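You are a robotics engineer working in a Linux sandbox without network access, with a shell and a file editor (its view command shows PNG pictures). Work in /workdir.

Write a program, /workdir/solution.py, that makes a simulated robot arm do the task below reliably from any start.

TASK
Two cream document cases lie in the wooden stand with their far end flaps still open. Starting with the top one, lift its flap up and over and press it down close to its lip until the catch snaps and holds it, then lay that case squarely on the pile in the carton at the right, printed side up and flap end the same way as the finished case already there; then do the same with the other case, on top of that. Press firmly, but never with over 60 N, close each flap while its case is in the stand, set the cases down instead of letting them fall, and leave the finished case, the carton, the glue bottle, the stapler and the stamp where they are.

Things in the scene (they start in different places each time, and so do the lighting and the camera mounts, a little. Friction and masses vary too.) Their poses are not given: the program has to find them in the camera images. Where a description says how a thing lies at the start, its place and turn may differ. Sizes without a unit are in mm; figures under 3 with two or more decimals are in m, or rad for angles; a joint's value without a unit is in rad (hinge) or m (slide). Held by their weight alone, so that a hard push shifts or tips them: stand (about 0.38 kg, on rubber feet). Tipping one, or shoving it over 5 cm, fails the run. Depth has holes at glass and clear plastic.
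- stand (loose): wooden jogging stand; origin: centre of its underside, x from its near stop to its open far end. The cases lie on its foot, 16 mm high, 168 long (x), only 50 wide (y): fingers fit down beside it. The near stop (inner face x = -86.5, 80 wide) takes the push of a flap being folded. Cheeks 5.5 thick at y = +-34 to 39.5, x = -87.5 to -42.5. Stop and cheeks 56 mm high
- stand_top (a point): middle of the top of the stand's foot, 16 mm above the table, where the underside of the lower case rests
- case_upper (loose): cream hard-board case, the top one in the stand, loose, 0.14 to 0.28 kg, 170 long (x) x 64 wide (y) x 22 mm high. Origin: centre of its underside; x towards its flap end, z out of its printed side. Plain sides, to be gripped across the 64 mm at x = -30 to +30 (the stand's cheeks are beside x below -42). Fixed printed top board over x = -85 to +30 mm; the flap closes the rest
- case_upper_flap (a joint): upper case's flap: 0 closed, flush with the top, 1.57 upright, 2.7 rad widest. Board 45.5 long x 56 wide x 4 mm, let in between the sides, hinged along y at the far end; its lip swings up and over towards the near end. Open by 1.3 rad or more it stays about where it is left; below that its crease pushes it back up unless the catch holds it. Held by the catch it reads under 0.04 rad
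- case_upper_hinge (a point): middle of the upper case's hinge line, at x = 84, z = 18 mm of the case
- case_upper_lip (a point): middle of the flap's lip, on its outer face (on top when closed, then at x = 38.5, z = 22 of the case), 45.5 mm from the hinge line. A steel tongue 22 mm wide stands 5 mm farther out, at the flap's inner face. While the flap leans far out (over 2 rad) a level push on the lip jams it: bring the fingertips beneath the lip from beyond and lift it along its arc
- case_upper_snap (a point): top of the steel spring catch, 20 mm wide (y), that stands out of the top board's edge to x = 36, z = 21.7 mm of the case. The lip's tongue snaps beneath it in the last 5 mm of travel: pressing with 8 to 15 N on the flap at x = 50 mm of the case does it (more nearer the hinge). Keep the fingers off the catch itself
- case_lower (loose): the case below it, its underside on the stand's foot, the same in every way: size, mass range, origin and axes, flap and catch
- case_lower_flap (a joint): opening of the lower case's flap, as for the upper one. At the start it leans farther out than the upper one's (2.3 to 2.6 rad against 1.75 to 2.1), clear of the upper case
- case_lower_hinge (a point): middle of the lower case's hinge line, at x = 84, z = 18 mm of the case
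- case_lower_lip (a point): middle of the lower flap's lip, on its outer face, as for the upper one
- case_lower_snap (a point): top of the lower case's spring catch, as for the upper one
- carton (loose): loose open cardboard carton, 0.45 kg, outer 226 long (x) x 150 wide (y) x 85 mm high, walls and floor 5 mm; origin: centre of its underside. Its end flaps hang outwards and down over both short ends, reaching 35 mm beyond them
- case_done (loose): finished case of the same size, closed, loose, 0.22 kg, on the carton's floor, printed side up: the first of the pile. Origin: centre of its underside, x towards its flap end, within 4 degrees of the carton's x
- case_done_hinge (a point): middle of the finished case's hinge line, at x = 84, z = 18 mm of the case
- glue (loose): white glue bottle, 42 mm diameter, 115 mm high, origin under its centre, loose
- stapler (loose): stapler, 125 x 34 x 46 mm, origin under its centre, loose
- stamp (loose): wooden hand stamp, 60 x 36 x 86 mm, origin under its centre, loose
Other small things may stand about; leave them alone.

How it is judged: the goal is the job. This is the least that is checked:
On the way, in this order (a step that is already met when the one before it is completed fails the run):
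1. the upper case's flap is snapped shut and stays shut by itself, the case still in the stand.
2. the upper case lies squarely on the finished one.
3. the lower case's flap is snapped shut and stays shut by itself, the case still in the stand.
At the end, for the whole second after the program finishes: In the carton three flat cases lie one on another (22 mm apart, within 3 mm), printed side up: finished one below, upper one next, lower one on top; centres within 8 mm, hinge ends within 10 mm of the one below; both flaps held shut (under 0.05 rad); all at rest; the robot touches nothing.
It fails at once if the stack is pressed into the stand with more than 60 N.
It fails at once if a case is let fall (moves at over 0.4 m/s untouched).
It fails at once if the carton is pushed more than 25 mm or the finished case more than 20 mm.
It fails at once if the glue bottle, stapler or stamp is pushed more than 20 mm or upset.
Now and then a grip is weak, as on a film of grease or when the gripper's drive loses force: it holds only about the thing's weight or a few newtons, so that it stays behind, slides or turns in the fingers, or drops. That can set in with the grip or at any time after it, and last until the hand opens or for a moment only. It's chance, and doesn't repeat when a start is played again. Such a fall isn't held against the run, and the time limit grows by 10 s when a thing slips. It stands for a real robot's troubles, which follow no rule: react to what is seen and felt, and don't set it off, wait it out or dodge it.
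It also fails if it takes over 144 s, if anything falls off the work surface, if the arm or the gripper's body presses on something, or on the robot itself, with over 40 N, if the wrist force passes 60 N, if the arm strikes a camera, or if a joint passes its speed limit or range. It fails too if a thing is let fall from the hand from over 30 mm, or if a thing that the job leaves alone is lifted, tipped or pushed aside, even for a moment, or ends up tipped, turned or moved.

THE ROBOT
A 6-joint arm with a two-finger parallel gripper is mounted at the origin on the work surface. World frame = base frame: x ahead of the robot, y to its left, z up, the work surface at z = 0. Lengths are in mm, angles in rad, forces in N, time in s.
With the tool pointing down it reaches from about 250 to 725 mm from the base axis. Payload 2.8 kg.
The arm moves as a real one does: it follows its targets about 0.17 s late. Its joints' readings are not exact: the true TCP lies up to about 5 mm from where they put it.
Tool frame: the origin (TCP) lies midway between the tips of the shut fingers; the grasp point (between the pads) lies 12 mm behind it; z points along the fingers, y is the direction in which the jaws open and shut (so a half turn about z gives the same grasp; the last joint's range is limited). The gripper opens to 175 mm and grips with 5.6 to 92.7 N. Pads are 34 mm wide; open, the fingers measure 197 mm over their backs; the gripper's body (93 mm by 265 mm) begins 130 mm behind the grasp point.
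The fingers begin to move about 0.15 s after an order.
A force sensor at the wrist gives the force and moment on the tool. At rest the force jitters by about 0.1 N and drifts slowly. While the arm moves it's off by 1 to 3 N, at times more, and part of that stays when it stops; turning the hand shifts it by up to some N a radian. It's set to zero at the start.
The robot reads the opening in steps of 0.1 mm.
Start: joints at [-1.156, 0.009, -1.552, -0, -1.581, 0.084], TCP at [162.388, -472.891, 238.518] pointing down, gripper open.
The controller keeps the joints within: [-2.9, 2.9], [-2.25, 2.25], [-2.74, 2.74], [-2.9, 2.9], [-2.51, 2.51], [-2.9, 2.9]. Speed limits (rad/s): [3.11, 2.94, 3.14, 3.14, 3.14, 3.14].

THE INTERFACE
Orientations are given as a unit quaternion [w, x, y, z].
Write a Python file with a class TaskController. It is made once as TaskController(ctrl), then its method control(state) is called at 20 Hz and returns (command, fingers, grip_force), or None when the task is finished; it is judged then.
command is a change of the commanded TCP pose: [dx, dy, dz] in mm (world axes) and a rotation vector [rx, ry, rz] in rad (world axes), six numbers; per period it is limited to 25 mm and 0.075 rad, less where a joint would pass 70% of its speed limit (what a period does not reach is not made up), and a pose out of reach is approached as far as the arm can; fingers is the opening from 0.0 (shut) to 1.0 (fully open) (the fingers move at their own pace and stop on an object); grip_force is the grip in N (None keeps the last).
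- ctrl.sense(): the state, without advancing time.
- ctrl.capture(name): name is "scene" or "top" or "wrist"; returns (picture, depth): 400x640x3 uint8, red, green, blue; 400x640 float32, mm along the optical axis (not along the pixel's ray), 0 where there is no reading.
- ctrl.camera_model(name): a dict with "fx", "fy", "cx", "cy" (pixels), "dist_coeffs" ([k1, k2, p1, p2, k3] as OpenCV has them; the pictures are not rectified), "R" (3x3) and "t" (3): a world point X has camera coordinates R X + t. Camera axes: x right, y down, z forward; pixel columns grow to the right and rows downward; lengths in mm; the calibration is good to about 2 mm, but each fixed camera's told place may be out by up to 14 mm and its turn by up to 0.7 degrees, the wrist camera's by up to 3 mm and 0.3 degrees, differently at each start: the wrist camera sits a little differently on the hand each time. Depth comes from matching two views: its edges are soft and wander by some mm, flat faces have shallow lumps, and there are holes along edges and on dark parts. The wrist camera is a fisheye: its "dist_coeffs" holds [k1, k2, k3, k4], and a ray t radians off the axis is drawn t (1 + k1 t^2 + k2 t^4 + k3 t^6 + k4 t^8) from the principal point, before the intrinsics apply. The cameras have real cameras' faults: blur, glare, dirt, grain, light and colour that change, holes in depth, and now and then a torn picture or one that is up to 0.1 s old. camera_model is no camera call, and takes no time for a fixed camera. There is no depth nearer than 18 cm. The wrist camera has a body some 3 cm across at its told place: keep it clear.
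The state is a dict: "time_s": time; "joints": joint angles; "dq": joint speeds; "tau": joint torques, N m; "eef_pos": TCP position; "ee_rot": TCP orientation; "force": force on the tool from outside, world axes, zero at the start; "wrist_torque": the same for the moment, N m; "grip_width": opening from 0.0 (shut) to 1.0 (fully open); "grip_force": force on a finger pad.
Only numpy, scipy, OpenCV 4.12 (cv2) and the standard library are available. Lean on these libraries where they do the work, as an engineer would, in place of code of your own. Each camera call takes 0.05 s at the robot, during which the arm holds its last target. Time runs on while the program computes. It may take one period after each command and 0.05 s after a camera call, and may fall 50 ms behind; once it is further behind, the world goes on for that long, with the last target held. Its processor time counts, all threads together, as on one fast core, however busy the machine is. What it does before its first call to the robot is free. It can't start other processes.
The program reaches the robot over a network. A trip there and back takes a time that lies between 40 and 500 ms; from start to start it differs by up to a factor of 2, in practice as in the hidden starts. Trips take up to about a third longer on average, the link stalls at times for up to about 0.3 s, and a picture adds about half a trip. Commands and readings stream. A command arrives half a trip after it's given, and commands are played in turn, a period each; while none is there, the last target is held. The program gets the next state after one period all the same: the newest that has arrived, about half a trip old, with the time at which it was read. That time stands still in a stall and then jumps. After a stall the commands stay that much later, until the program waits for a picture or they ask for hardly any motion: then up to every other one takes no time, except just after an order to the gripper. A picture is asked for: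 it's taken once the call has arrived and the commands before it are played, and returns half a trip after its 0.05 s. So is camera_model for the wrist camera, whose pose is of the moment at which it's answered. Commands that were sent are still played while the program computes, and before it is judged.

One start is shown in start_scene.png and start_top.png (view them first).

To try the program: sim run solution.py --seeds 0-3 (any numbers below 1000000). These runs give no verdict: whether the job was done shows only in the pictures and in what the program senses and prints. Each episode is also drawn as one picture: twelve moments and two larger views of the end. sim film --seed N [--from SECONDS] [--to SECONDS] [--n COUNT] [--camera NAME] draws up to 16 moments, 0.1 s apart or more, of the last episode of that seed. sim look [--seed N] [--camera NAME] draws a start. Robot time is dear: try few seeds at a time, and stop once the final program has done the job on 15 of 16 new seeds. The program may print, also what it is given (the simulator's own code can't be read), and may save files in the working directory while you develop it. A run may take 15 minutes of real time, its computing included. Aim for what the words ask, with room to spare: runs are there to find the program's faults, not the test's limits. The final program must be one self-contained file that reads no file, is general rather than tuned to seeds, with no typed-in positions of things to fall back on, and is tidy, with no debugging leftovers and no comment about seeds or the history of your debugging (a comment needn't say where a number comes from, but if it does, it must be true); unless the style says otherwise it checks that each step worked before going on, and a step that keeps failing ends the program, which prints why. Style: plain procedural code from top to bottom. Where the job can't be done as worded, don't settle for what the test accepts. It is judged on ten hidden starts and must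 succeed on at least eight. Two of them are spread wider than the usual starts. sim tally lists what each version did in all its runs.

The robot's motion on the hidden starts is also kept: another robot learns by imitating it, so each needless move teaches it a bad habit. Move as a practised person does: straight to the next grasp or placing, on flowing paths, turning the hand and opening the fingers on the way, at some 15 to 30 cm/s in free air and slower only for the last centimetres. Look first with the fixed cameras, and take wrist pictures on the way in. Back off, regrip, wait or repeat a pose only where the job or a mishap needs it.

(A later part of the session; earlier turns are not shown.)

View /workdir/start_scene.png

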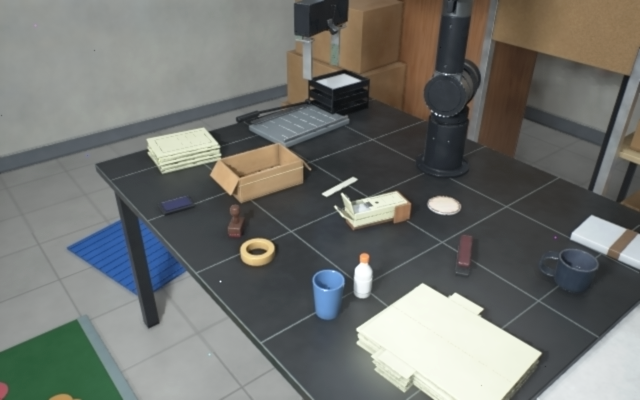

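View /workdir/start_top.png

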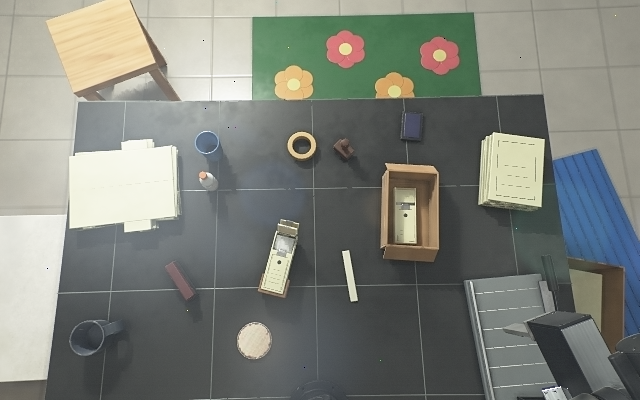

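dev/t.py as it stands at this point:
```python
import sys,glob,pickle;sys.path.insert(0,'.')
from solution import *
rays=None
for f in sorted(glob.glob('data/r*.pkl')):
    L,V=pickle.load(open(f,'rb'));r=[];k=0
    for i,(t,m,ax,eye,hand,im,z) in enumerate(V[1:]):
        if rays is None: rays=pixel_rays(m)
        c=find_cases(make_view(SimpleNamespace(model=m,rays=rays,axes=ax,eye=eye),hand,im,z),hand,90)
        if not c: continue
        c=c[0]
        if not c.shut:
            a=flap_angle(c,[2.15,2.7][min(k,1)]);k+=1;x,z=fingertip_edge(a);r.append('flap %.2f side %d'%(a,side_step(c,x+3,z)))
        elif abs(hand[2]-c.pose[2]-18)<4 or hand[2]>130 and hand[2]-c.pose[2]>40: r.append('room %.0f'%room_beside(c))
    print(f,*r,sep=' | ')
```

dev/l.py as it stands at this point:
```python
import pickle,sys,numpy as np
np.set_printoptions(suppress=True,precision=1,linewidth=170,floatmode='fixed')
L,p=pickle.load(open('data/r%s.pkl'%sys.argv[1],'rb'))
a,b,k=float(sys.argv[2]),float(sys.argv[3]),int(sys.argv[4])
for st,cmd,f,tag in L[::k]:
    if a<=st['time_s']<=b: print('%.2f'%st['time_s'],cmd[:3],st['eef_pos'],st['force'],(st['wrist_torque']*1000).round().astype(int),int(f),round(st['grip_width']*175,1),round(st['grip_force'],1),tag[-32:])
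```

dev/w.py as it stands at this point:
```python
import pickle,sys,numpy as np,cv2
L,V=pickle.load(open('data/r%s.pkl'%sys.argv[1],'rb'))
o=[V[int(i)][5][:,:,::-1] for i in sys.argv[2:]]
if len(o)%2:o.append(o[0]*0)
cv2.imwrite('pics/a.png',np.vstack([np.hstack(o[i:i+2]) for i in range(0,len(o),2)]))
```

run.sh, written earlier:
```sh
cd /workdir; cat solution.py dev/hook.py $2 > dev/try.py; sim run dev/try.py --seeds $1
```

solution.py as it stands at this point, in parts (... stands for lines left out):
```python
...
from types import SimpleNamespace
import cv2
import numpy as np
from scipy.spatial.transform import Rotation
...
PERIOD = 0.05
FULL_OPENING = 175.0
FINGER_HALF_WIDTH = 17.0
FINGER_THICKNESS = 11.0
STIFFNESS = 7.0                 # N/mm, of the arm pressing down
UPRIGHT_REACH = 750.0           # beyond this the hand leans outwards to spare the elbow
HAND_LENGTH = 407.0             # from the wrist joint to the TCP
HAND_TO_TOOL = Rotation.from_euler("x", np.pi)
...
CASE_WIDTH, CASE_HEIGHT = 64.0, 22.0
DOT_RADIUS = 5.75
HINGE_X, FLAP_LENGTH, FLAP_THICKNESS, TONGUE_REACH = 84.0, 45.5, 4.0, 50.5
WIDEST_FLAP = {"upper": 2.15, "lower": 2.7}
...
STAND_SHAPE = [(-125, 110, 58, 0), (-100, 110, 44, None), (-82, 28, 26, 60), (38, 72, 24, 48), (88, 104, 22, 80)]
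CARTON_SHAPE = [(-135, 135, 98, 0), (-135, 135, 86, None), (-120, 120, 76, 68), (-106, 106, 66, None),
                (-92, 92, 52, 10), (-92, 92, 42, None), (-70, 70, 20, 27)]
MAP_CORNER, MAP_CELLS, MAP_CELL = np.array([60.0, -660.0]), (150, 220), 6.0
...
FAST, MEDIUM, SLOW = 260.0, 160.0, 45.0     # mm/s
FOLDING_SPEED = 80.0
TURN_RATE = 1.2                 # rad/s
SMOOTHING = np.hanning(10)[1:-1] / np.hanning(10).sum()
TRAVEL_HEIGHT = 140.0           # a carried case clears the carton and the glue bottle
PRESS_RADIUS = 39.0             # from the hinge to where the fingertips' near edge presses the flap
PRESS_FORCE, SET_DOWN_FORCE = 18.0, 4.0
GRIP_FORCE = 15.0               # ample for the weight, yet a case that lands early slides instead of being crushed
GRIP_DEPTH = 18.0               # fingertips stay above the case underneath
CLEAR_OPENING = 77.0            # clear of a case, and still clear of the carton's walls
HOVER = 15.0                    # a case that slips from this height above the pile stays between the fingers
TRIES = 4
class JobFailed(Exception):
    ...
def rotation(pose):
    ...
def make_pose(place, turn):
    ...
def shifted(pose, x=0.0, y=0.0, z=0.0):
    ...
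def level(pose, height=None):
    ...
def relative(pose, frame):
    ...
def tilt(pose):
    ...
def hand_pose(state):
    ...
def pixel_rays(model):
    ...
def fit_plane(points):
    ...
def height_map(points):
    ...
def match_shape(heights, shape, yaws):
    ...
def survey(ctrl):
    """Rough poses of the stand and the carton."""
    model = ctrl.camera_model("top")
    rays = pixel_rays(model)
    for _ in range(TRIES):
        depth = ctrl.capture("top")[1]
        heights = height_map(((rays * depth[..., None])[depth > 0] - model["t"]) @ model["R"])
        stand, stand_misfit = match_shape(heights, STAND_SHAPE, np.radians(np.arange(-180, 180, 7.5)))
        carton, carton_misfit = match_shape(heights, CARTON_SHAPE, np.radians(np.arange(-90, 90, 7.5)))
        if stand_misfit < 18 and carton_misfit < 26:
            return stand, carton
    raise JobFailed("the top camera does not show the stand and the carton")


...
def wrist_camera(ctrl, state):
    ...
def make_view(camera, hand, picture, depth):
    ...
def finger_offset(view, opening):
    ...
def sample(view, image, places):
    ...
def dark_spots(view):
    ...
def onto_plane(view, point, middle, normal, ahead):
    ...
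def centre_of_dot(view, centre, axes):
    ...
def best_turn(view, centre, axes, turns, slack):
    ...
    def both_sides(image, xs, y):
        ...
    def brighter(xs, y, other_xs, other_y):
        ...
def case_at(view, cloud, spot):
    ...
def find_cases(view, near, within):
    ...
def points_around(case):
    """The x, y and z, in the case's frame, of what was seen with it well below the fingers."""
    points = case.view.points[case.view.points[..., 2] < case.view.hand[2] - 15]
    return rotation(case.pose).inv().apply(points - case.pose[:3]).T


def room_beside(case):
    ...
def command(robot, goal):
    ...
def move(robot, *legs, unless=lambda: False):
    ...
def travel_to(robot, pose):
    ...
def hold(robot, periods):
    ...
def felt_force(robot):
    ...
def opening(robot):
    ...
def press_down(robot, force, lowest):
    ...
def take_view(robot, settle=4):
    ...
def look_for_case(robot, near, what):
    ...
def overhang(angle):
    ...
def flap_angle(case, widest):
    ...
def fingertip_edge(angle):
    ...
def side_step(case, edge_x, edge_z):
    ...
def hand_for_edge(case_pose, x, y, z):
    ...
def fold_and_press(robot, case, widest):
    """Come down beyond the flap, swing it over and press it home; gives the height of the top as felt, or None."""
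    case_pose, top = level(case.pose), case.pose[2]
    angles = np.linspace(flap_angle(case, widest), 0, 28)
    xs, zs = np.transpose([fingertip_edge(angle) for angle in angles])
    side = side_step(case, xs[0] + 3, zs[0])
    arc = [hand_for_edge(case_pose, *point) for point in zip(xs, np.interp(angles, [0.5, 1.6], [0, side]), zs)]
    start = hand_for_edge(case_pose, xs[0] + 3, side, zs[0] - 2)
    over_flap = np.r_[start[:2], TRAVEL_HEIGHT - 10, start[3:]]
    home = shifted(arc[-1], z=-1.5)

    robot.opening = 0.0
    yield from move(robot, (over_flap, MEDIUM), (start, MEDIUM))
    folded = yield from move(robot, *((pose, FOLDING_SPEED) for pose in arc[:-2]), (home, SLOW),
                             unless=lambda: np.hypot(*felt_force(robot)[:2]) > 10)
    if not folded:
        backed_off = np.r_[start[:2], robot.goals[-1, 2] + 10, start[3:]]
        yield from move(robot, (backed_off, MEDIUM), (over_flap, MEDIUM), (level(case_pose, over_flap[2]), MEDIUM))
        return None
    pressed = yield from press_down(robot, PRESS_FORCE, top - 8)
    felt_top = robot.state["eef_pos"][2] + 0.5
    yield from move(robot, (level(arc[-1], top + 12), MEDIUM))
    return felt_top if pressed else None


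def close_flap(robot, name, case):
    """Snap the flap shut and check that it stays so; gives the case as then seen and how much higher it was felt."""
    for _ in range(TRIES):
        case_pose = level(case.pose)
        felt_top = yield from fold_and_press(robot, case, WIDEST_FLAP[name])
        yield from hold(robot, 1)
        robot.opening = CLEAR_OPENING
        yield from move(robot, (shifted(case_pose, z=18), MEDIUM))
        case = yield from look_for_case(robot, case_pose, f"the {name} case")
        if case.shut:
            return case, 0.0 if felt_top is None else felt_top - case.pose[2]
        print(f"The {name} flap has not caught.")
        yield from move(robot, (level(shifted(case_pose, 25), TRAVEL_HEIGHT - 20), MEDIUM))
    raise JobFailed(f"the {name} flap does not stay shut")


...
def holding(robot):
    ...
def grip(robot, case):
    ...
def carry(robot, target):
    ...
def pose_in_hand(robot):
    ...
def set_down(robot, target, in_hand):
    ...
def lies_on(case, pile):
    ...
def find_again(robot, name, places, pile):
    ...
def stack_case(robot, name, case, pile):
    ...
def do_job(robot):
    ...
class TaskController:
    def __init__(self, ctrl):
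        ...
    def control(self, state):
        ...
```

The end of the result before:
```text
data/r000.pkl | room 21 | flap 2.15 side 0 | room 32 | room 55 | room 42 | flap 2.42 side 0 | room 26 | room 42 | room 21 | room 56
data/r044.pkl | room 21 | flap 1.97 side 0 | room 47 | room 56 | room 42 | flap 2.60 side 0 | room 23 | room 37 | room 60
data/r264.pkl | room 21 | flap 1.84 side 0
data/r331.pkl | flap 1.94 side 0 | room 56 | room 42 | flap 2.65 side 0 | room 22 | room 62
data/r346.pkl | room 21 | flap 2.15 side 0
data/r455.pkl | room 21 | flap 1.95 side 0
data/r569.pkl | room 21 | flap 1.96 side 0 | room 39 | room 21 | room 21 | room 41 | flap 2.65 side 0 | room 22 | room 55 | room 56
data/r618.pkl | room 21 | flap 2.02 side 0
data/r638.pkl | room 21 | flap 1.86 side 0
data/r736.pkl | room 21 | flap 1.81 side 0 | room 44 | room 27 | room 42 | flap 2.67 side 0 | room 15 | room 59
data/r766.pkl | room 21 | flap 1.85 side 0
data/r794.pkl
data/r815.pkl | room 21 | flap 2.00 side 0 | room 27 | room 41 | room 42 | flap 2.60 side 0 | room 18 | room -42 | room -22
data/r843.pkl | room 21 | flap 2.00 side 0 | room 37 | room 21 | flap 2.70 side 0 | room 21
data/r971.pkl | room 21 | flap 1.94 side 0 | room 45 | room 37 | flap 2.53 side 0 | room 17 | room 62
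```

```bash
cd /workdir; python - <<'E'
s=open('solution.py').read()
def rep(a,b,n=1):
    global s
    assert s.count(a)>=1,a
    s=s.replace(a,b)
rep("case.view.hand[2] - 15]","case.view.hand[2] - 30]")
rep('''    for _ in range(TRIES):
        case_pose = level(case.pose)
''','''    view_from_above = case.view
    for _ in range(TRIES):
        case_pose, case.view = level(case.pose), view_from_above
''')
open('solution.py','w').write(s)
E
python dev/t.py | grep -o "room [0-9-]*" | sort -k2 -n | uniq -c | head -5; sh dev/run.sh 158,110,214 | grep -v "shape\|fingers \["
```

```text
      2 room -21
     18 room 21
      2 room 27
      1 room 28
      1 room 29
seed 158: ran (40.43 s, 0.68 s of it while the program computed)
  peaks (forces smoothed over 0.04 s; joint_speed as a share of its limit): {'wrist_N': 29.1, 'joint_speed': 0.18}
  printed:
    name 618
    3.6 v1 [ 489.3 -214.0   24.8   13.2    0.4   -0.1] 0.81 shut; rel [  78.3   19.6 -115.8   -1.7    0.4   -0.1]
    6.9 v2 [463.1 255.4  59.0  19.0   0.4  -0.1] 0.73 open; rel [-33.3   2.5 -81.5  -3.4   0.5  -0.1]
      flap 2.02
      side 0
      press True z 56.6 goal 52.3 [-3.1 -1.1 19.2] 1.78s
    12.6 v3 [461.3 254.2  58.2  18.4   0.6  -0.2] 0.75 shut; rel [ -2.1  -0.1 -18.7  -0.6   0.5  -0.1]
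      room 46.1
    17.8 v4 [ 490.4 -213.6   61.7   12.6    0.4   -0.2] 0.58 shut; rel [ 0.8  0.2 17.8 -0.7  0.5 -0.2]
      press True z 28.6 goal 27.2 [-1.1  0.7 12.5] 0.75s
    20.8 v5 [ 489.7 -214.7   47.3   13.1    0.4   -0.0] 0.80 shut; rel [  1.2  -0.7 -92.4  -0.2   0.4  -0.0]
      placed [ 0.2 -0.8 23.6 -0.1  0.4 -0.0]
    24.0 v6 [462.0 255.0  35.9  18.1   0.4  -0.2] 0.74 open; rel [ -44.0    0.9 -104.5   -0.2    0.5   -0.2]
      flap 2.40
      side -30
      press True z 34.9 goal 30.6 [-2.9 -2.1 18.1] 1.38s
    30.0 v7 [456.7 264.9  35.1  27.2   0.6  -0.2] 0.64 shut; rel [ -1.8  11.3 -18.6   9.1   0.5  -0.1]
      room 37.3
    35.2 v8 [ 490.8 -214.1   85.7   13.0    0.4   -0.3] 0.58 shut; rel [ 0.8  0.2 17.7 -0.1  0.5 -0.2]
      press True z 50.9 goal 49.5 [-0.6  0.5  5.9] 1.38s
    38.9 v9 [ 490.2 -215.2   69.4   13.1    0.3    0.3] 0.79 shut; rel [  1.3  -0.6 -70.4  -0.0   0.3   0.3]
      placed [ 0.4 -0.7 21.8 -0.0  0.3  0.3]
    Both cases are shut and stacked.
seed 110: ran (37.82 s, 0.62 s of it while the program computed)
  peaks (forces smoothed over 0.04 s; joint_speed as a share of its limit): {'wrist_N': 26.69, 'joint_speed': 0.28}
  printed:
    name 638
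    4.0 v1 [ 611.3 -235.1   25.3   25.4   -0.0    0.4] 0.79 shut; rel [  87.9   -2.3 -115.4    2.9    0.0    0.4]
    6.4 v2 [574.9  19.7  59.4  -2.4   0.3   0.2] 0.76 open; rel [-25.3   5.1 -81.0  -2.4   0.3   0.2]
      flap 1.86
      side 0
      press True z 56.4 goal 52.2 [-4.9  1.0 18.2] 1.99s
    12.2 v3 [574.1  18.9  58.6  -1.4   0.2   0.1] 0.81 shut; rel [ -0.7  -0.8 -18.5   1.1   0.2   0.1]
      room 48.9
    16.7 v4 [ 612.2 -235.2   61.8   25.2    0.2    0.0] 0.62 shut; rel [ 0.7  0.0 17.8 -0.2  0.3  0.1]
      press True z 28.2 goal 27.0 [-1.3  0.6  8.3] 0.81s
    19.8 v5 [577.8  20.8  37.2  -2.0  -0.0  -0.2] 0.81 open; [ 612.0 -235.1   46.9   25.3    0.0    0.5] 0.78 shut; rel [  80.3  245.5 -102.8  -27.4   -0.0   -0.2]
      placed [ 0.6 -0.4 23.2 -0.1  0.0  0.5]
    22.1 v6 [574.1  20.7  34.2  -1.0   0.3   0.3] 0.75 open; rel [ -44.9    2.3 -106.6    0.4    0.3    0.2]
      flap 2.58
      side 0
      press True z 34.5 goal 30.3 [-5.1  0.3 19.3] 1.31s
    28.1 v7 [572.3  19.2  34.9  -0.7   0.2   0.1] 0.79 shut; rel [ -1.7  -1.3 -17.1   0.3   0.2   0.1]
      room 29.5
    32.6 v8 [ 613.0 -234.7   85.4   25.3    0.2    0.1] 0.66 shut; rel [ 0.7  0.0 17.9 -0.0  0.3  0.1]
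      press True z 50.2 goal 48.7 [-0.5  0.1  5.0] 1.46s
    36.2 v9 [ 612.5 -235.3   68.9   25.1    0.0    0.3] 0.80 shut; rel [  1.1  -0.5 -70.9  -0.2   0.0   0.3]
      placed [ 0.3 -0.4 21.9 -0.2  0.0  0.3]
    Both cases are shut and stacked.
seed 214: ran (35.99 s, 0.58 s of it while the program computed)
  peaks (forces smoothed over 0.04 s; joint_speed as a share of its limit): {'wrist_N': 26.59, 'joint_speed': 0.2}
  printed:
    name 346
    4.0 v1 [ 572.4 -171.9   21.4   -0.0    0.4    0.1] 0.84 shut; rel [  71.6   11.8 -119.2    0.1    0.5    0.1]
    6.2 v2 [566.9  33.6  55.8   8.3   0.4  -0.3] 0.66 open; rel [-38.3   6.3 -84.7   0.9   0.5  -0.4]
      flap 2.15
      side 0
      press True z 56.5 goal 52.2 [-3.9  0.7 19.4] 1.15s
    11.3 v3 [565.3  32.5  55.3   8.6   0.5  -0.5] 0.75 shut; rel [ -1.7  -0.5 -18.3   0.3   0.5  -0.5]
      room 46.2
    15.7 v4 [ 573.5 -172.0   61.3    0.6    0.5    0.0] 0.60 shut; rel [ 0.9 -0.0 18.2  0.6  0.6  0.0]
      press True z 28.2 goal 26.2 [-1.7  0.9 19.6] 0.70s
    18.6 v5 [ 572.8 -172.4   46.7    0.3    0.4   -0.4] 0.78 shut; [568.7  34.6  36.0   8.3   0.3   0.5] 0.69 open; rel [  1.5  -0.5 -93.0   0.3   0.4  -0.4]
      placed [ 0.3 -0.5 23.5  0.3  0.4 -0.4]
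    20.8 v6 [565.3  33.5  35.3   8.5   0.3   0.1] 0.70 open; rel [ -44.8    1.6 -105.1   -0.1    0.4    0.1]
      flap 2.63
      side 0
      press True z 34.6 goal 30.3 [-4.6  1.2 18.2] 1.36s
    26.9 v7 [563.6  32.6  35.2   8.6   0.5  -0.2] 0.74 shut; rel [ -1.7  -0.5 -17.8   0.2   0.5  -0.3]
      room 27.7
    31.0 v8 [ 573.9 -172.2   84.7    1.1    0.6   -0.3] 0.63 shut; rel [ 0.8 -0.1 17.9  0.8  0.6 -0.3]
      press True z 50.3 goal 48.9 [-0.2  0.5  5.6] 1.25s
    34.5 v9 [ 573.0 -172.8   68.6    0.7    0.3    0.0] 0.79 shut; rel [  1.2  -0.4 -71.2   0.5   0.3  -0.0]
      placed [ 0.2 -0.4 22.0  0.5  0.3  0.0]
    Both cases are shut and stacked.
seed 110 drawn, picture: /workdir/pics/film_37_110.png
seed 158 drawn, picture: /workdir/pics/film_37_158.png
seed 214 drawn, picture: /workdir/pics/film_37_214.png
3 run
```

```bash
cd /workdir; python dev/l.py 618 25.3 28.3 2; python dev/w.py 618 2 6 7 9;  sim film --seed 158 --from 25.2 --to 28 --n 12 --camera wrist
```

View /workdir/pics/a.png

```text
25.31 [605.1 270.3  54.7] [590.3 272.0 128.8] [1.2 0.5 1.0] [  22 -160  -13] 0 0.4 0.0 close_flap/fold_and_press/move
25.41 [603.1 269.7  47.2] [597.9 271.1 120.7] [0.5 0.1 0.9] [-25 -13  17] 0 0.4 0.0 close_flap/fold_and_press/move
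25.51 [599.2 268.4  48.8] [603.1 271.3 109.3] [ 0.4 -0.3  0.9] [  0 -34   8] 0 0.4 0.0 close_flap/fold_and_press/move
25.60 [594.5 266.9  54.6] [605.2 271.5  97.0] [0.4 0.5 0.5] [  6 -21  12] 0 0.4 0.0 close_flap/fold_and_press/move
25.70 [589.2 265.1  60.1] [605.2 271.2  81.4] [ 0.0 -0.6  0.2] [  5 -14  -8] 0 0.4 0.0 close_flap/fold_and_press/move
25.81 [583.2 263.2  64.7] [604.8 270.7  64.7] [ 0.2 -0.1 -0.1] [10 35 24] 0 0.4 0.0 close_flap/fold_and_press/move
25.90 [576.6 261.5  68.3] [603.3 269.9  53.9] [-0.4 -0.1 -1.3] [ -4 -18   8] 0 0.4 0.0 close_flap/fold_and_press/move
26.00 [569.4 261.2  70.3] [600.2 268.2  47.9] [ 1.9  0.1 -0.9] [  85 -348   -6] 0 0.4 0.6 close_flap/fold_and_press/move
26.11 [562.0 262.7  70.6] [596.5 266.2  50.0] [-0.1 -0.2 -0.9] [ 37 -49  28] 0 0.4 0.1 close_flap/fold_and_press/move
26.20 [554.6 264.9  69.5] [594.2 265.0  55.9] [ 0.2 -0.1  0.5] [  -1 -108    1] 0 0.4 0.2 close_flap/fold_and_press/move
26.29 [547.4 267.4  67.3] [590.1 263.7  61.6] [0.2 0.3 0.3] [   8 -128   -7] 0 0.4 0.2 close_flap/fold_and_press/move
26.40 [540.6 269.9  64.2] [582.7 262.0  66.4] [ 0.4 -0.3 -0.4] [  -6 -140   13] 0 0.4 0.2 close_flap/fold_and_press/move
26.49 [534.5 272.5  60.2] [575.9 261.3  69.0] [ 0.5 -0.3 -0.6] [ -82 -174   -7] 0 0.4 0.3 close_flap/fold_and_press/move
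26.60 [529.1 274.6  55.1] [566.9 261.4  70.6] [ 1.3 -0.8 -0.3] [ -71 -260   29] 0 0.4 0.4 close_flap/fold_and_press/move
26.71 [525.1 275.2  49.0] [558.3 263.1  70.3] [ 1.2 -0.9 -0.1] [ -57 -290   14] 0 0.4 0.5 close_flap/fold_and_press/move
26.80 [522.6 274.8  42.9] [551.9 265.4  68.9] [ 1.4 -0.8  0.5] [ -82 -285   12] 0 0.4 0.5 close_flap/fold_and_press/move
26.90 [521.5 274.5  38.1] [545.1 268.0  66.5] [ 1.0 -1.0  0.7] [-130 -265   43] 0 0.4 0.5 press/press_down/press_down/hold
27.00 [521.0 274.3  35.4] [538.8 270.4  63.1] [ 1.2 -1.6  1.5] [-458 -258   31] 0 0.4 1.0 press/press_down/press_down/hold
27.10 [520.9 274.3  34.5] [533.0 272.7  58.7] [ 0.4 -2.1  2.3] [-500 -143   42] 0 0.4 1.2 press/press_down/press_down/hold
27.21 [520.9 274.3  34.4] [527.9 274.3  52.8] [ 1.0 -1.5  1.9] [-277 -162   35] 0 0.4 0.7 press/press_down/press_down/hold
27.31 [520.9 274.3  34.4] [524.5 274.6  46.8] [ 0.5 -1.4  1.2] [-263 -175   29] 0 0.4 0.7 press/press_down/press_down/hold
27.40 [520.9 274.3  34.4] [522.7 274.3  42.0] [ 1.0 -1.1  1.1] [-295 -173   21] 0 0.4 0.7 press/press_down/press_down/hold
27.50 [520.9 274.3  34.4] [521.9 274.2  38.8] [ 1.0 -2.1  4.8] [-570 -153   39] 0 0.4 2.4 press/press_down/press_down/hold
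27.60 [520.9 274.3  33.2] [521.7 274.1  37.4] [ 0.2 -2.4  3.9] [-712    9   49] 0 0.4 1.5 press/press_down/press_down/hold
27.70 [520.9 274.3  32.3] [521.6 274.1  36.6] [ 0.0 -1.1  1.7] [-316   37   -2] 0 0.4 0.6 press/press_down/press_down/hold
27.80 [520.9 274.3  31.8] [521.6 274.4  36.1] [ 0.3 -0.2  0.4] [ 0 30  9] 0 0.4 0.0 press/press_down/press_down/hold
27.91 [520.9 274.3  31.2] [521.3 274.4  35.5] [ 0.4 -0.2  0.6] [ 63 -74  11] 0 0.4 0.5 press/press_down/press_down/hold
28.00 [520.9 274.3  30.9] [521.3 274.3  35.2] [ 0.1 -0.2  1.4] [ 22 -36  26] 0 0.4 0.7 press/press_down/press_down/hold
28.10 [520.9 274.3  30.7] [521.3 274.3  35.0] [-1.0 -1.0 11.2] [-265  400   14] 0 0.4 5.4 press/press_down/press_down/hold
28.20 [520.9 274.3  30.6] [521.4 274.3  34.9] [-2.5 -1.9 16.6] [-561  847    8] 0 0.4 8.1 press/press_down/press_down/hold
28.30 [520.9 274.3  31.4] [521.4 274.3  34.8] [-3.8 -2.8 20.7] [-803 1184   25] 0 0.4 10.2 close_flap/fold_and_press/move
picture: /workdir/pics/part_1_158.png
```

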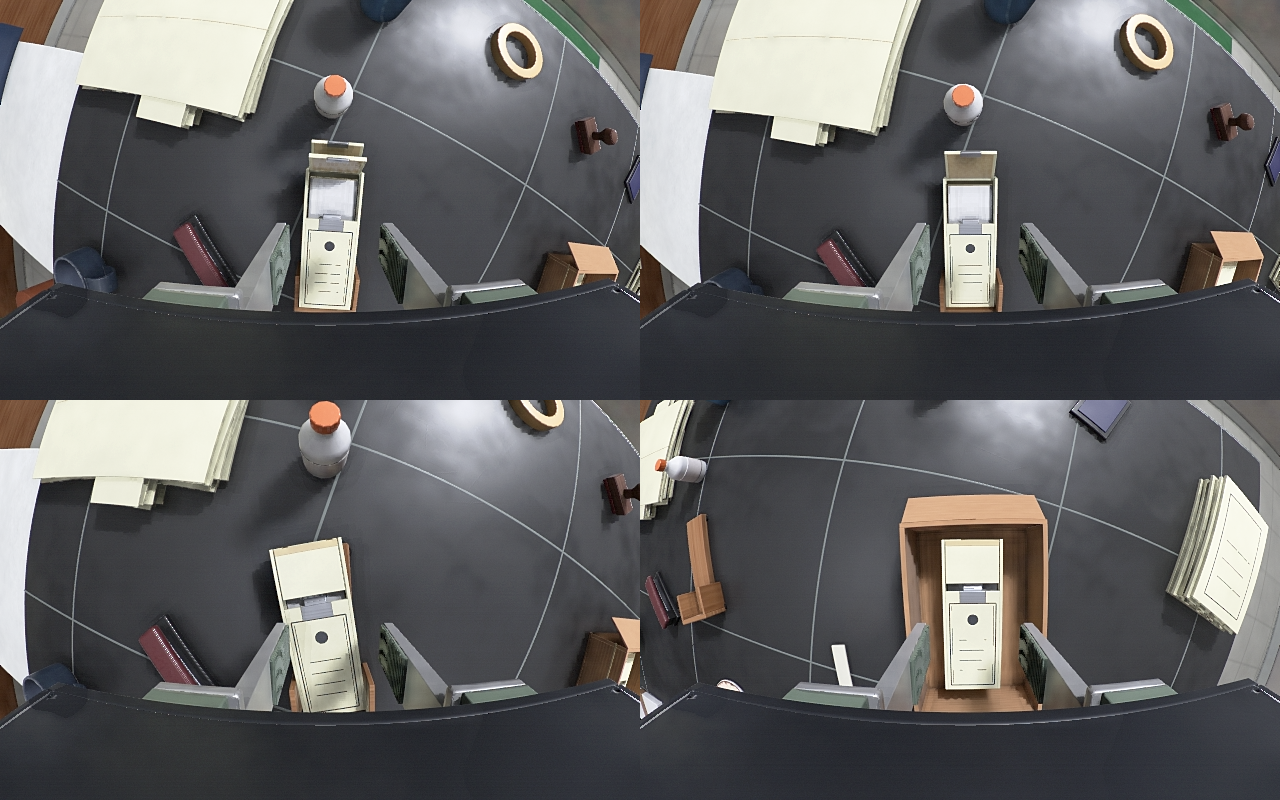

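```bash
cd /workdir; python - <<'E'
s=open('solution.py').read()
def rep(a,b,n=1):
    global s
    assert s.count(a)>=1,a
    s=s.replace(a,b)
rep('''    arc = [hand_for_edge(case_pose, *point) for point in zip(xs, np.interp(angles, [0.5, 1.6], [0, side]), zs)]
''','''    past_upright = angles < 1.5
    if side:  # leave the upright flap while stepping back to its middle, or friction would drag the case round
        xs[past_upright.argmax()] += 10
    arc = [hand_for_edge(case_pose, *point) for point in zip(xs, np.where(past_upright, 0, side), zs)]
''')
open('solution.py','w').write(s)
E
cat > dev/miss.py <<'E'
_M=SimpleNamespace(n=0)
_fe=fingertip_edge;_pd2=press_down;_fp=fold_and_press
def fold_and_press(*a):
    global UPRIGHT_REACH
    if _D.name=='638': UPRIGHT_REACH=670.;_M.n+=1
    return (yield from _fp(*a))
def fingertip_edge(a):
    x,z=_fe(a);return x,(max(z,9) if _M.n==1 and a<1 else z)
def press_down(*a):
    if _M.n==1: return False
    return (yield from _pd2(*a))
E
sh dev/run.sh 158,110 dev/miss.py | grep -v "shape\|fingers \[\|room"
```

```bash
cd /workdir; sed -n '1,50p;/^# -* moving and feeling/,$p' solution.py; awk 'length>120' solution.py
```

```text
seed 158: ran (40.66 s, 0.69 s of it while the program computed)
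  peaks (forces smoothed over 0.04 s; joint_speed as a share of its limit): {'wrist_N': 28.65, 'joint_speed': 0.18}
  printed:
    name 618
    3.6 v1 [ 489.8 -213.8   24.6   13.1    0.3   -0.4] 0.82 shut; rel [  78.8   19.6 -116.0   -1.8    0.4   -0.3]
    6.9 v2 [463.2 255.5  59.0  17.8   0.4  -0.1] 0.74 open; rel [-33.1   2.5 -81.5  -4.6   0.5  -0.1]
      flap 2.02
      side 0
      press True z 56.6 goal 52.4 [-3.0 -1.0 18.7] 1.78s
    12.6 v3 [461.3 254.4  58.2  19.4   0.6  -0.2] 0.76 shut; rel [ -2.1   0.1 -18.7   1.6   0.5  -0.1]
    17.9 v4 [ 490.9 -213.6   61.5   11.7    0.4   -0.2] 0.59 shut; rel [ 0.9  0.1 17.8 -1.4  0.4 -0.2]
      press True z 28.5 goal 27.0 [ 0.3  0.8 13.6] 0.75s
    20.9 v5 [ 490.0 -214.5   47.2   13.1    0.4   -0.1] 0.82 shut; rel [  1.1  -0.7 -92.6  -0.0   0.4  -0.2]
      placed [ 0.1 -0.7 23.7  0.0  0.4 -0.1]
    24.0 v6 [462.1 255.1  35.8  18.1   0.6  -0.3] 0.74 open; rel [ -44.0    0.8 -104.7   -1.2    0.6   -0.4]
      flap 2.40
      side -30
      press True z 34.7 goal 30.4 [-3.7 -1.4 18.9] 1.39s
    30.4 v7 [460.6 259.1  35.1  24.0   0.6  -0.2] 0.70 shut; rel [ -0.1   4.7 -18.4   5.9   0.6  -0.1]
    35.5 v8 [ 491.2 -214.1   85.3   12.9    0.5   -0.4] 0.59 shut; rel [ 0.8  0.1 17.7 -0.3  0.6 -0.3]
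      press True z 50.6 goal 49.3 [-0.5  0.3  5.1] 1.35s
    39.1 v9 [ 490.4 -215.2   69.1   13.2    0.3    0.1] 0.79 shut; rel [  1.3  -0.8 -70.7   0.1   0.3   0.0]
      placed [ 0.3 -0.7 21.9  0.1  0.3  0.1]
    Both cases are shut and stacked.
seed 110: ran (47.34 s, 0.73 s of it while the program computed)
  peaks (forces smoothed over 0.04 s; joint_speed as a share of its limit): {'wrist_N': 26.48, 'joint_speed': 0.28}
  printed:
    name 638
    4.0 v1 [ 611.3 -235.1   25.3   25.4   -0.1    0.4] 0.78 shut; rel [  87.8   -2.3 -115.4    2.9   -0.1    0.4]
    6.4 v2 [574.8  19.7  59.3  -2.5   0.3   0.2] 0.76 open; rel [-25.4   5.2 -81.0  -2.4   0.4   0.2]
      flap 1.87
      side 0
    10.0 v3 [572.5  18.9  58.6  -1.2   0.2   0.2] 0.77 open; rel [ -2.3  -0.9 -18.5   1.3   0.2   0.2]
    The upper flap has not caught.
      flap 1.92
      side 0
      press True z 56.4 goal 52.1 [-5.0 -0.3 18.5] 2.04s
    16.2 v4 [573.7  20.0  58.7  -1.4   0.2   0.0] 0.82 shut; rel [  1.3   1.1 -17.8  -0.2   0.2   0.0]
    20.8 v5 [ 612.1 -235.3   61.7   25.3    0.2    0.1] 0.62 shut; rel [ 0.6 -0.0 17.8 -0.1  0.2  0.1]
      press True z 28.1 goal 26.8 [-1.6  0.9  9.2] 0.81s
    23.9 v6 [577.1  20.7  37.2  -1.5  -0.1  -0.4] 0.78 open; [ 612.0 -235.3   46.9   25.5   -0.1    0.1] 0.77 shut; rel [  79.7  245.7 -102.6  -27.0   -0.1   -0.4]
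      placed [ 0.5 -0.4 23.4  0.1 -0.1  0.1]
    26.2 v7 [573.6  20.7  34.1  -1.1   0.2   0.1] 0.75 open; rel [ -44.9    1.2 -106.6    0.4    0.2    0.1]
      flap 2.54
      side 0
      press True z 34.6 goal 30.3 [-4.4 -0.6 18.6] 1.28s
    32.1 v8 [567.4  19.3  34.8  -0.4   0.2   0.3] 0.80 shut; rel [ -6.2  -1.3 -17.1   0.6   0.2   0.3]
    35.6 v9 [ 609.3 -236.5   45.3   26.6    0.1    0.2] 0.83 shut; [568.1  19.3  35.1  -1.2   0.1  -0.1] 0.66 shut; rel [  16.5 -209.1  -95.2   22.0    0.1    0.2]
    37.2 v10 [568.0  19.8  35.9  -1.0   0.1  -0.1] 0.78 shut; rel [  -0.0    1.0 -104.4    0.3    0.1   -0.1]
      placed [ 70.3 249.2 -11.3 -26.5   0.1  -0.1]
    The lower case is not square on the pile; taking it again.
    42.1 v11 [ 612.0 -235.4   84.7   25.4    0.2    0.2] 0.62 shut; rel [-0.4  0.0 16.9 -0.2  0.2  0.3]
      press True z 51.3 goal 49.8 [-0.9  0.0  5.1] 1.46s
    45.8 v12 [ 612.3 -235.7   69.6   25.3   -0.1    0.1] 0.75 shut; rel [  0.1  -0.3 -70.3  -0.3  -0.1   0.0]
      placed [ 0.1 -0.5 22.4 -0.3 -0.1  0.1]
    Both cases are shut and stacked.
seed 110 drawn, picture: /workdir/pics/film_39_110.png
seed 158 drawn, picture: /workdir/pics/film_39_158.png
2 run
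```

```text
"""Snap two document cases shut in their stand and stack them on the finished one in the carton.

The top camera finds the stand and the carton roughly; the wrist camera finds each case exactly, by its printed
dot and its outline. The job is one generator, do_job, that yields a command for each control period.

A pose is [x, y, z, yaw, pitch, roll] in mm and rad. A case's pose is that of the middle of its top, x towards the
flap end. The hand's pose is that of the TCP, z up along the fingers, x towards the wrist camera.
"""
from types import SimpleNamespace

import cv2
import numpy as np
from scipy.spatial.transform import Rotation

# The robot
PERIOD = 0.05
FULL_OPENING = 175.0
FINGER_HALF_WIDTH = 17.0
FINGER_THICKNESS = 11.0
STIFFNESS = 7.0                 # N/mm, of the arm pressing down
UPRIGHT_REACH = 750.0           # beyond this the hand leans outwards to spare the elbow
HAND_LENGTH = 407.0             # from the wrist joint to the TCP
HAND_TO_TOOL = Rotation.from_euler("x", np.pi)

# The cases
CASE_WIDTH, CASE_HEIGHT = 64.0, 22.0
DOT_RADIUS = 5.75
HINGE_X, FLAP_LENGTH, FLAP_THICKNESS, TONGUE_REACH = 84.0, 45.5, 4.0, 50.5
WIDEST_FLAP = {"upper": 2.15, "lower": 2.7}

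# Plan views as (x from, x to, half width, height), each drawn over the one before; no height means "either"
STAND_SHAPE = [(-125, 110, 58, 0), (-100, 110, 44, None), (-82, 28, 26, 60), (38, 72, 24, 48), (88, 104, 22, 80)]
CARTON_SHAPE = [(-135, 135, 98, 0), (-135, 135, 86, None), (-120, 120, 76, 68), (-106, 106, 66, None),
                (-92, 92, 52, 10), (-92, 92, 42, None), (-70, 70, 20, 27)]
MAP_CORNER, MAP_CELLS, MAP_CELL = np.array([60.0, -660.0]), (150, 220), 6.0

# The motions
FAST, MEDIUM, SLOW = 260.0, 160.0, 45.0     # mm/s
FOLDING_SPEED = 80.0
TURN_RATE = 1.2                 # rad/s
SMOOTHING = np.hanning(10)[1:-1] / np.hanning(10).sum()
TRAVEL_HEIGHT = 140.0           # a carried case clears the carton and the glue bottle
PRESS_RADIUS = 39.0             # from the hinge to where the fingertips' near edge presses the flap
PRESS_FORCE, SET_DOWN_FORCE = 18.0, 4.0
GRIP_FORCE = 15.0               # ample for the weight, yet a case that lands early slides instead of being crushed
GRIP_DEPTH = 18.0               # fingertips stay above the case underneath
CLEAR_OPENING = 77.0            # clear of a case, and still clear of the carton's walls
HOVER = 15.0                    # a case that slips from this height above the pile stays between the fingers
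TRIES = 4

# ---------------------------------------------------------------- moving and feeling

def command(robot, goal):
    """One period's command. The hand follows a running mean of its goals, which rounds corners, starts and stops."""
    robot.goals = np.vstack([robot.goals[1:], goal])
    before, robot.sent = robot.sent, SMOOTHING @ robot.goals
    turn = (rotation(robot.sent) * rotation(before).inv()).as_rotvec()
    return np.r_[robot.sent[:3] - before[:3], turn], robot.opening / FULL_OPENING, GRIP_FORCE


def move(robot, *legs, unless=lambda: False):
    """Run through (pose, speed) legs without stopping; gives False if it was broken off."""
    poses = np.array([robot.goals[-1], *(pose for pose, _ in legs)])
    steps = np.diff(poses, axis=0)
    durations = np.maximum(np.linalg.norm(steps[:, :3], axis=1) / [speed for _, speed in legs],
                           np.linalg.norm(steps[:, 3:], axis=1) / TURN_RATE)
    times = np.r_[0, np.cumsum(durations)]
    for time in np.linspace(0, times[-1], int(times[-1] / PERIOD) + 2)[1:]:
        if unless():
            return False
        yield command(robot, [np.interp(time, times, column) for column in poses.T])
    return True


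def travel_to(robot, pose):
    """Go over to a pose at travelling height, easing off for the last centimetres so that a picture can follow."""
    end = level(pose, TRAVEL_HEIGHT)
    way = end - robot.goals[-1]
    yield from move(robot, (end - way * 15 / max(np.linalg.norm(way[:3]), 15), FAST), (end, 2 * SLOW))


def hold(robot, periods):
    for _ in range(periods):
        yield command(robot, robot.goals[-1])


def felt_force(robot):
    """The force on the hand beyond what was read at the last wrist picture."""
    return robot.state["force"] - robot.rest_force


def opening(robot):
    return robot.state["grip_width"] * FULL_OPENING


def press_down(robot, force, lowest):
    """Sink until this force is felt; gives False if it is not felt by the lowest height.

    The goal leads the height last read by little more than it takes to make that force, so late readings do no harm.
    """
    yield from hold(robot, len(SMOOTHING) - 3)
    lead = 1.4 * force / STIFFNESS + 0.7
    for _ in range(int(4 / PERIOD)):
        if felt_force(robot)[2] >= force:
            return True
        height = robot.state["eef_pos"][2]
        if height < lowest:
            break
        robot.goals[:, 2] -= np.clip(robot.goals[-1, 2] - (height - lead), 0, 0.6)
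        yield from hold(robot, 1)
    return False


def take_view(robot, settle=4):
    """Let the hand come to rest and take a wrist picture."""
    yield from hold(robot, len(SMOOTHING) - 1 + settle)
    picture, depth = robot.ctrl.capture("wrist")
    robot.state = robot.ctrl.sense()
    robot.rest_force = robot.state["force"]
    return make_view(robot.camera, hand_pose(robot.state), picture, depth)


def look_for_case(robot, near, what):
    """The case near a pose. If it isn't made out, say for glare or dirt, look again from a little aside."""
    for attempt in range(TRIES):
        if attempt:
            yield from move(robot, (shifted(robot.goals[-1], -8, 8 * (-1) ** attempt, 12), MEDIUM))
        cases = find_cases((yield from take_view(robot)), near, 55)
        if cases:
            return cases[0]
    raise JobFailed(f"the wrist camera does not show {what}")


# ---------------------------------------------------------------- closing a flap

def overhang(angle):
    """How far beyond its hinge a flap that leans out reaches, with its lip or its tongue."""
    return np.maximum(FLAP_THICKNESS * np.sin(angle) - FLAP_LENGTH * np.cos(angle), -TONGUE_REACH * np.cos(angle))


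def flap_angle(case, widest):
    """The flap's opening, judged from its overhang and erring on the wide side."""
    x, y, z = points_around(case)
    out, up = x - HINGE_X, z + FLAP_THICKNESS
    flap = (abs(y) < 22) & (np.hypot(out, up) < TONGUE_REACH + 4) & (up > 0.55 * FLAP_LENGTH * np.sin(widest))
    if flap.sum() < 30:
        return widest
    angles = np.linspace(1.7, widest, 20)
    return np.interp(np.percentile(out[flap], 99) + 3, overhang(angles), angles)


def fingertip_edge(angle):
    """The x and z, in the case's frame, of the shut fingertips' near edge when they hold the flap at this angle.

    While the flap leans out the fingertips are beneath the lip and rise faster than it does, so that friction
    lifts it instead of jamming it. From upright on, their near edge rides on the flap, close to the lip.
    """
    cos, sin = np.cos(angle), np.sin(angle)
    if cos < 0:
        beneath = np.interp(angle, [np.pi / 2, 2.15, 2.7], [FLAP_LENGTH - PRESS_RADIUS, 12, 22])
        out, up = overhang(angle), FLAP_LENGTH * sin + FLAP_THICKNESS * cos - beneath
    else:
        out, up = FLAP_THICKNESS * sin - PRESS_RADIUS * cos, PRESS_RADIUS * sin + FLAP_THICKNESS * cos
    return HINGE_X + out, up - FLAP_THICKNESS


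def side_step(case, edge_x, edge_z):
    """How far off the flap's middle the fingers must come down to keep clear of what stands beyond it."""
    x, y, z = points_around(case)
    other = (x > HINGE_X) & (z > edge_z - 4) & ((x > HINGE_X + TONGUE_REACH - 2) | (abs(y) > 44))
    x, y = x[other], y[other]
    steps = np.array(sorted(range(-30, 31, 5), key=abs))
    strays = 8
    if len(x) <= strays:
        return 0.0
    gaps = np.hypot((x - edge_x - 2 * FINGER_HALF_WIDTH).clip(0), (abs(y - steps[:, None]) - FINGER_THICKNESS).clip(0))
    clearances = np.sort(gaps, axis=1)[:, strays].clip(0, 8)
    if clearances.max() < 1.5:
        raise JobFailed("there is no room for the fingers beyond the flap")
    return steps[clearances.argmax()]


def hand_for_edge(case_pose, x, y, z):
    """The hand pose that puts the shut fingertips' near edge at this point of the case's frame."""
    edge = shifted(case_pose, x, y, z)
    edge[4] = -max(0.0, np.hypot(*edge[:2]) + FINGER_HALF_WIDTH - UPRIGHT_REACH) / HAND_LENGTH
    return shifted(edge, FINGER_HALF_WIDTH)


def fold_and_press(robot, case, widest):
    """Come down beyond the flap, swing it over and press it home; gives the height of the top as felt, or None."""
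    case_pose, top = level(case.pose), case.pose[2]
    angles = np.linspace(flap_angle(case, widest), 0, 28)
    xs, zs = np.transpose([fingertip_edge(angle) for angle in angles])
    side = side_step(case, xs[0] + 3, zs[0])
    past_upright = angles < 1.5
    if side:  # leave the upright flap while stepping back to its middle, or friction would drag the case round
        xs[past_upright.argmax()] += 10
    arc = [hand_for_edge(case_pose, *point) for point in zip(xs, np.where(past_upright, 0, side), zs)]
    start = hand_for_edge(case_pose, xs[0] + 3, side, zs[0] - 2)
    over_flap = np.r_[start[:2], TRAVEL_HEIGHT - 10, start[3:]]
    home = shifted(arc[-1], z=-1.5)

    robot.opening = 0.0
    yield from move(robot, (over_flap, MEDIUM), (start, MEDIUM))
    folded = yield from move(robot, *((pose, FOLDING_SPEED) for pose in arc[:-2]), (home, SLOW),
                             unless=lambda: np.hypot(*felt_force(robot)[:2]) > 10)
    if not folded:
        backed_off = np.r_[start[:2], robot.goals[-1, 2] + 10, start[3:]]
        yield from move(robot, (backed_off, MEDIUM), (over_flap, MEDIUM), (level(case_pose, over_flap[2]), MEDIUM))
        return None
    pressed = yield from press_down(robot, PRESS_FORCE, top - 8)
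    felt_top = robot.state["eef_pos"][2] + 0.5
    yield from move(robot, (level(arc[-1], top + 12), MEDIUM))
    return felt_top if pressed else None


def close_flap(robot, name, case):
    """Snap the flap shut and check that it stays so; gives the case as then seen and how much higher it was felt."""
    view_from_above = case.view
    for _ in range(TRIES):
        case_pose, case.view = level(case.pose), view_from_above
        felt_top = yield from fold_and_press(robot, case, WIDEST_FLAP[name])
        yield from hold(robot, 1)
        robot.opening = CLEAR_OPENING
        yield from move(robot, (shifted(case_pose, z=18), MEDIUM))
        case = yield from look_for_case(robot, case_pose, f"the {name} case")
        if case.shut:
            return case, 0.0 if felt_top is None else felt_top - case.pose[2]
        print(f"The {name} flap has not caught.")
        yield from move(robot, (level(shifted(case_pose, 25), TRAVEL_HEIGHT - 20), MEDIUM))
    raise JobFailed(f"the {name} flap does not stay shut")


# ---------------------------------------------------------------- moving a case

def holding(robot):
    return abs(opening(robot) - CASE_WIDTH) < 3


def grip(robot, case):
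    """Come down on the case's middle and grip it; gives False, with the fingers open again, if that fails."""
    case_pose = case.pose if tilt(case.pose) > 0.06 else level(case.pose)
    depth = min(GRIP_DEPTH, room_beside(case) - 2)
    if depth < 8:
        raise JobFailed("there is no room for the fingers beside the case")
    legs = [(shifted(case_pose, z=height), MEDIUM) for height in (70, 10) if case_pose[2] + height < robot.sent[2]]
    yield from move(robot, *legs, (shifted(case_pose, z=-depth), 2 * SLOW))
    yield from hold(robot, len(SMOOTHING) - 2)
    robot.opening = 0.0
    deadline = robot.state["time_s"] + 1.6
    while robot.state["time_s"] < deadline:
        yield from hold(robot, 1)
        if holding(robot) and robot.state["grip_force"] > 0.6 * GRIP_FORCE:
            return True
    robot.opening = CLEAR_OPENING
    yield from hold(robot, 6)
    return False


def carry(robot, target):
    """Lift the case clear and bring it to hover over the target; gives False if it is lost on the way."""
    start, hover = robot.goals[-1], shifted(target, z=HOVER - GRIP_DEPTH)
    legs = [(shifted(start, z=8), 2 * SLOW)]
    if np.linalg.norm(hover[:2] - start[:2]) > 40:
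        lifted, arrived = level(shifted(start, z=40), TRAVEL_HEIGHT), level(hover, TRAVEL_HEIGHT)
        legs += [(shifted(lifted, z=-20), MEDIUM), (0.88 * lifted + 0.12 * arrived, FAST),
                 (0.12 * lifted + 0.88 * arrived, FAST), (shifted(arrived, z=-30), FAST)]
    else:
        legs += [(level(start, hover[2] + 15), 2 * SLOW)]
    legs += [(shifted(hover, z=15), MEDIUM), (hover, 2 * SLOW)]
    return (yield from move(robot, *legs, unless=lambda: not holding(robot)))


def pose_in_hand(robot):
    """How the hovering case sits in the fingers, between which it can slide and pitch; None if it has slipped out."""
    for _ in range(2):
        view = yield from take_view(robot, settle=0)
        if not holding(robot):
            return None
        cases = find_cases(view, view.hand, 45)
        if cases:
            x, y, z, _, pitch, _ = relative(cases[0].pose, view.hand)
            if z < GRIP_DEPTH - HOVER:
                return None
            return np.array([x, y, z, 0, pitch if abs(pitch) > 0.04 else 0, 0])
    return np.array([0, 0, GRIP_DEPTH, 0, 0, 0])


def set_down(robot, target, in_hand):
    """Lower the held case until it is felt to rest at the target, and let go."""
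    turn = rotation(target) * rotation(in_hand).inv()
    hand = make_pose(target[:3] - turn.apply(in_hand[:3]) - [0, 0, 0.7], turn)
    yield from move(robot, (hand, SLOW))
    yield from press_down(robot, SET_DOWN_FORCE, hand[2] - 2)
    robot.opening = CLEAR_OPENING
    yield from hold(robot, 4)


def lies_on(case, pile):
    """Whether the case lies shut, flat and square on the pile's top case."""
    offset = relative(case.pose, pile)
    hinge_offset = relative(shifted(case.pose, HINGE_X), shifted(pile, HINGE_X))
    return (case.shut and tilt(case.pose) < 0.05 and abs(offset[2] - CASE_HEIGHT) < 5
            and np.hypot(*offset[:2]) < 5 and np.hypot(*hinge_offset[:2]) < 6.5)


def find_again(robot, name, places, pile):
    """Look for a case that is no longer in the hand, first from where the hand is, then from above the places."""
    robot.opening = CLEAR_OPENING
    here = robot.goals[-1]
    for place in sorted([here, *places], key=lambda place: np.linalg.norm(place[:2] - here[:2])):
        yield from travel_to(robot, place)
        for case in find_cases((yield from take_view(robot)), place, 300):
            offset = relative(case.pose, pile)
            if case.shut and (np.hypot(*offset[:2]) > 30 or offset[2] > CASE_HEIGHT / 2):
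                if np.linalg.norm(case.pose[:2] - place[:2]) < 40:
                    return case
                yield from travel_to(robot, case.pose)
                return (yield from look_for_case(robot, case.pose, f"the {name} case"))
    raise JobFailed(f"the {name} case is nowhere to be seen printed side up")


def stack_case(robot, name, case, pile):
    """Lay the case on the pile, picking it up again if it slips; gives the pile's new top."""
    target = shifted(pile, z=CASE_HEIGHT)
    for _ in range(TRIES):
        source, in_hand = case.pose, None
        if (yield from grip(robot, case)) and (yield from carry(robot, target)):
            in_hand = yield from pose_in_hand(robot)
        if in_hand is not None:
            yield from set_down(robot, target, in_hand)
        case = yield from find_again(robot, name, [level(source), (level(source) + pile) / 2, pile], pile)
        if lies_on(case, pile):
            return level(case.pose)
        print(f"The {name} case is not square on the pile; taking it again.")
    raise JobFailed(f"the {name} case does not come to lie on the pile")


# ---------------------------------------------------------------- the job

def do_job(robot):
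    robot.sent = hand_pose(robot.state)
    robot.goals = np.tile(robot.sent, (len(SMOOTHING), 1))
    robot.camera = wrist_camera(robot.ctrl, robot.state)
    stand, carton = survey(robot.ctrl)

    # The way to the stand passes the carton. The picture there also shows how the camera sits on the hand.
    yield from travel_to(robot, shifted(carton, -60))
    view = yield from take_view(robot)
    robot.camera.eye -= finger_offset(view, opening(robot))
    seen = find_cases(make_view(robot.camera, view.hand, view.picture, view.depth), carton, 55)
    finished = seen[0] if seen else (yield from look_for_case(robot, carton, "the finished case"))
    pile = level(finished.pose)

    for name in ("upper", "lower"):
        robot.opening = CLEAR_OPENING
        yield from travel_to(robot, shifted(stand, 45))
        case = yield from look_for_case(robot, stand, f"the {name} case")
        case, height_error = yield from close_flap(robot, name, case)
        for place in (robot.camera.eye, case.pose, pile):
            place[2] += height_error
        stand = level(case.pose)
        pile = yield from stack_case(robot, name, case, pile)
    print("Both cases are shut and stacked.")


class TaskController:
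    def __init__(self, ctrl):
        self.robot = SimpleNamespace(ctrl=ctrl, opening=FULL_OPENING)
        self.job = do_job(self.robot)

    def control(self, state):
        self.robot.state = state
        try:
            return next(self.job, None)
        except JobFailed as reason:
            print(f"Stopping: {reason}.")
            return None
```

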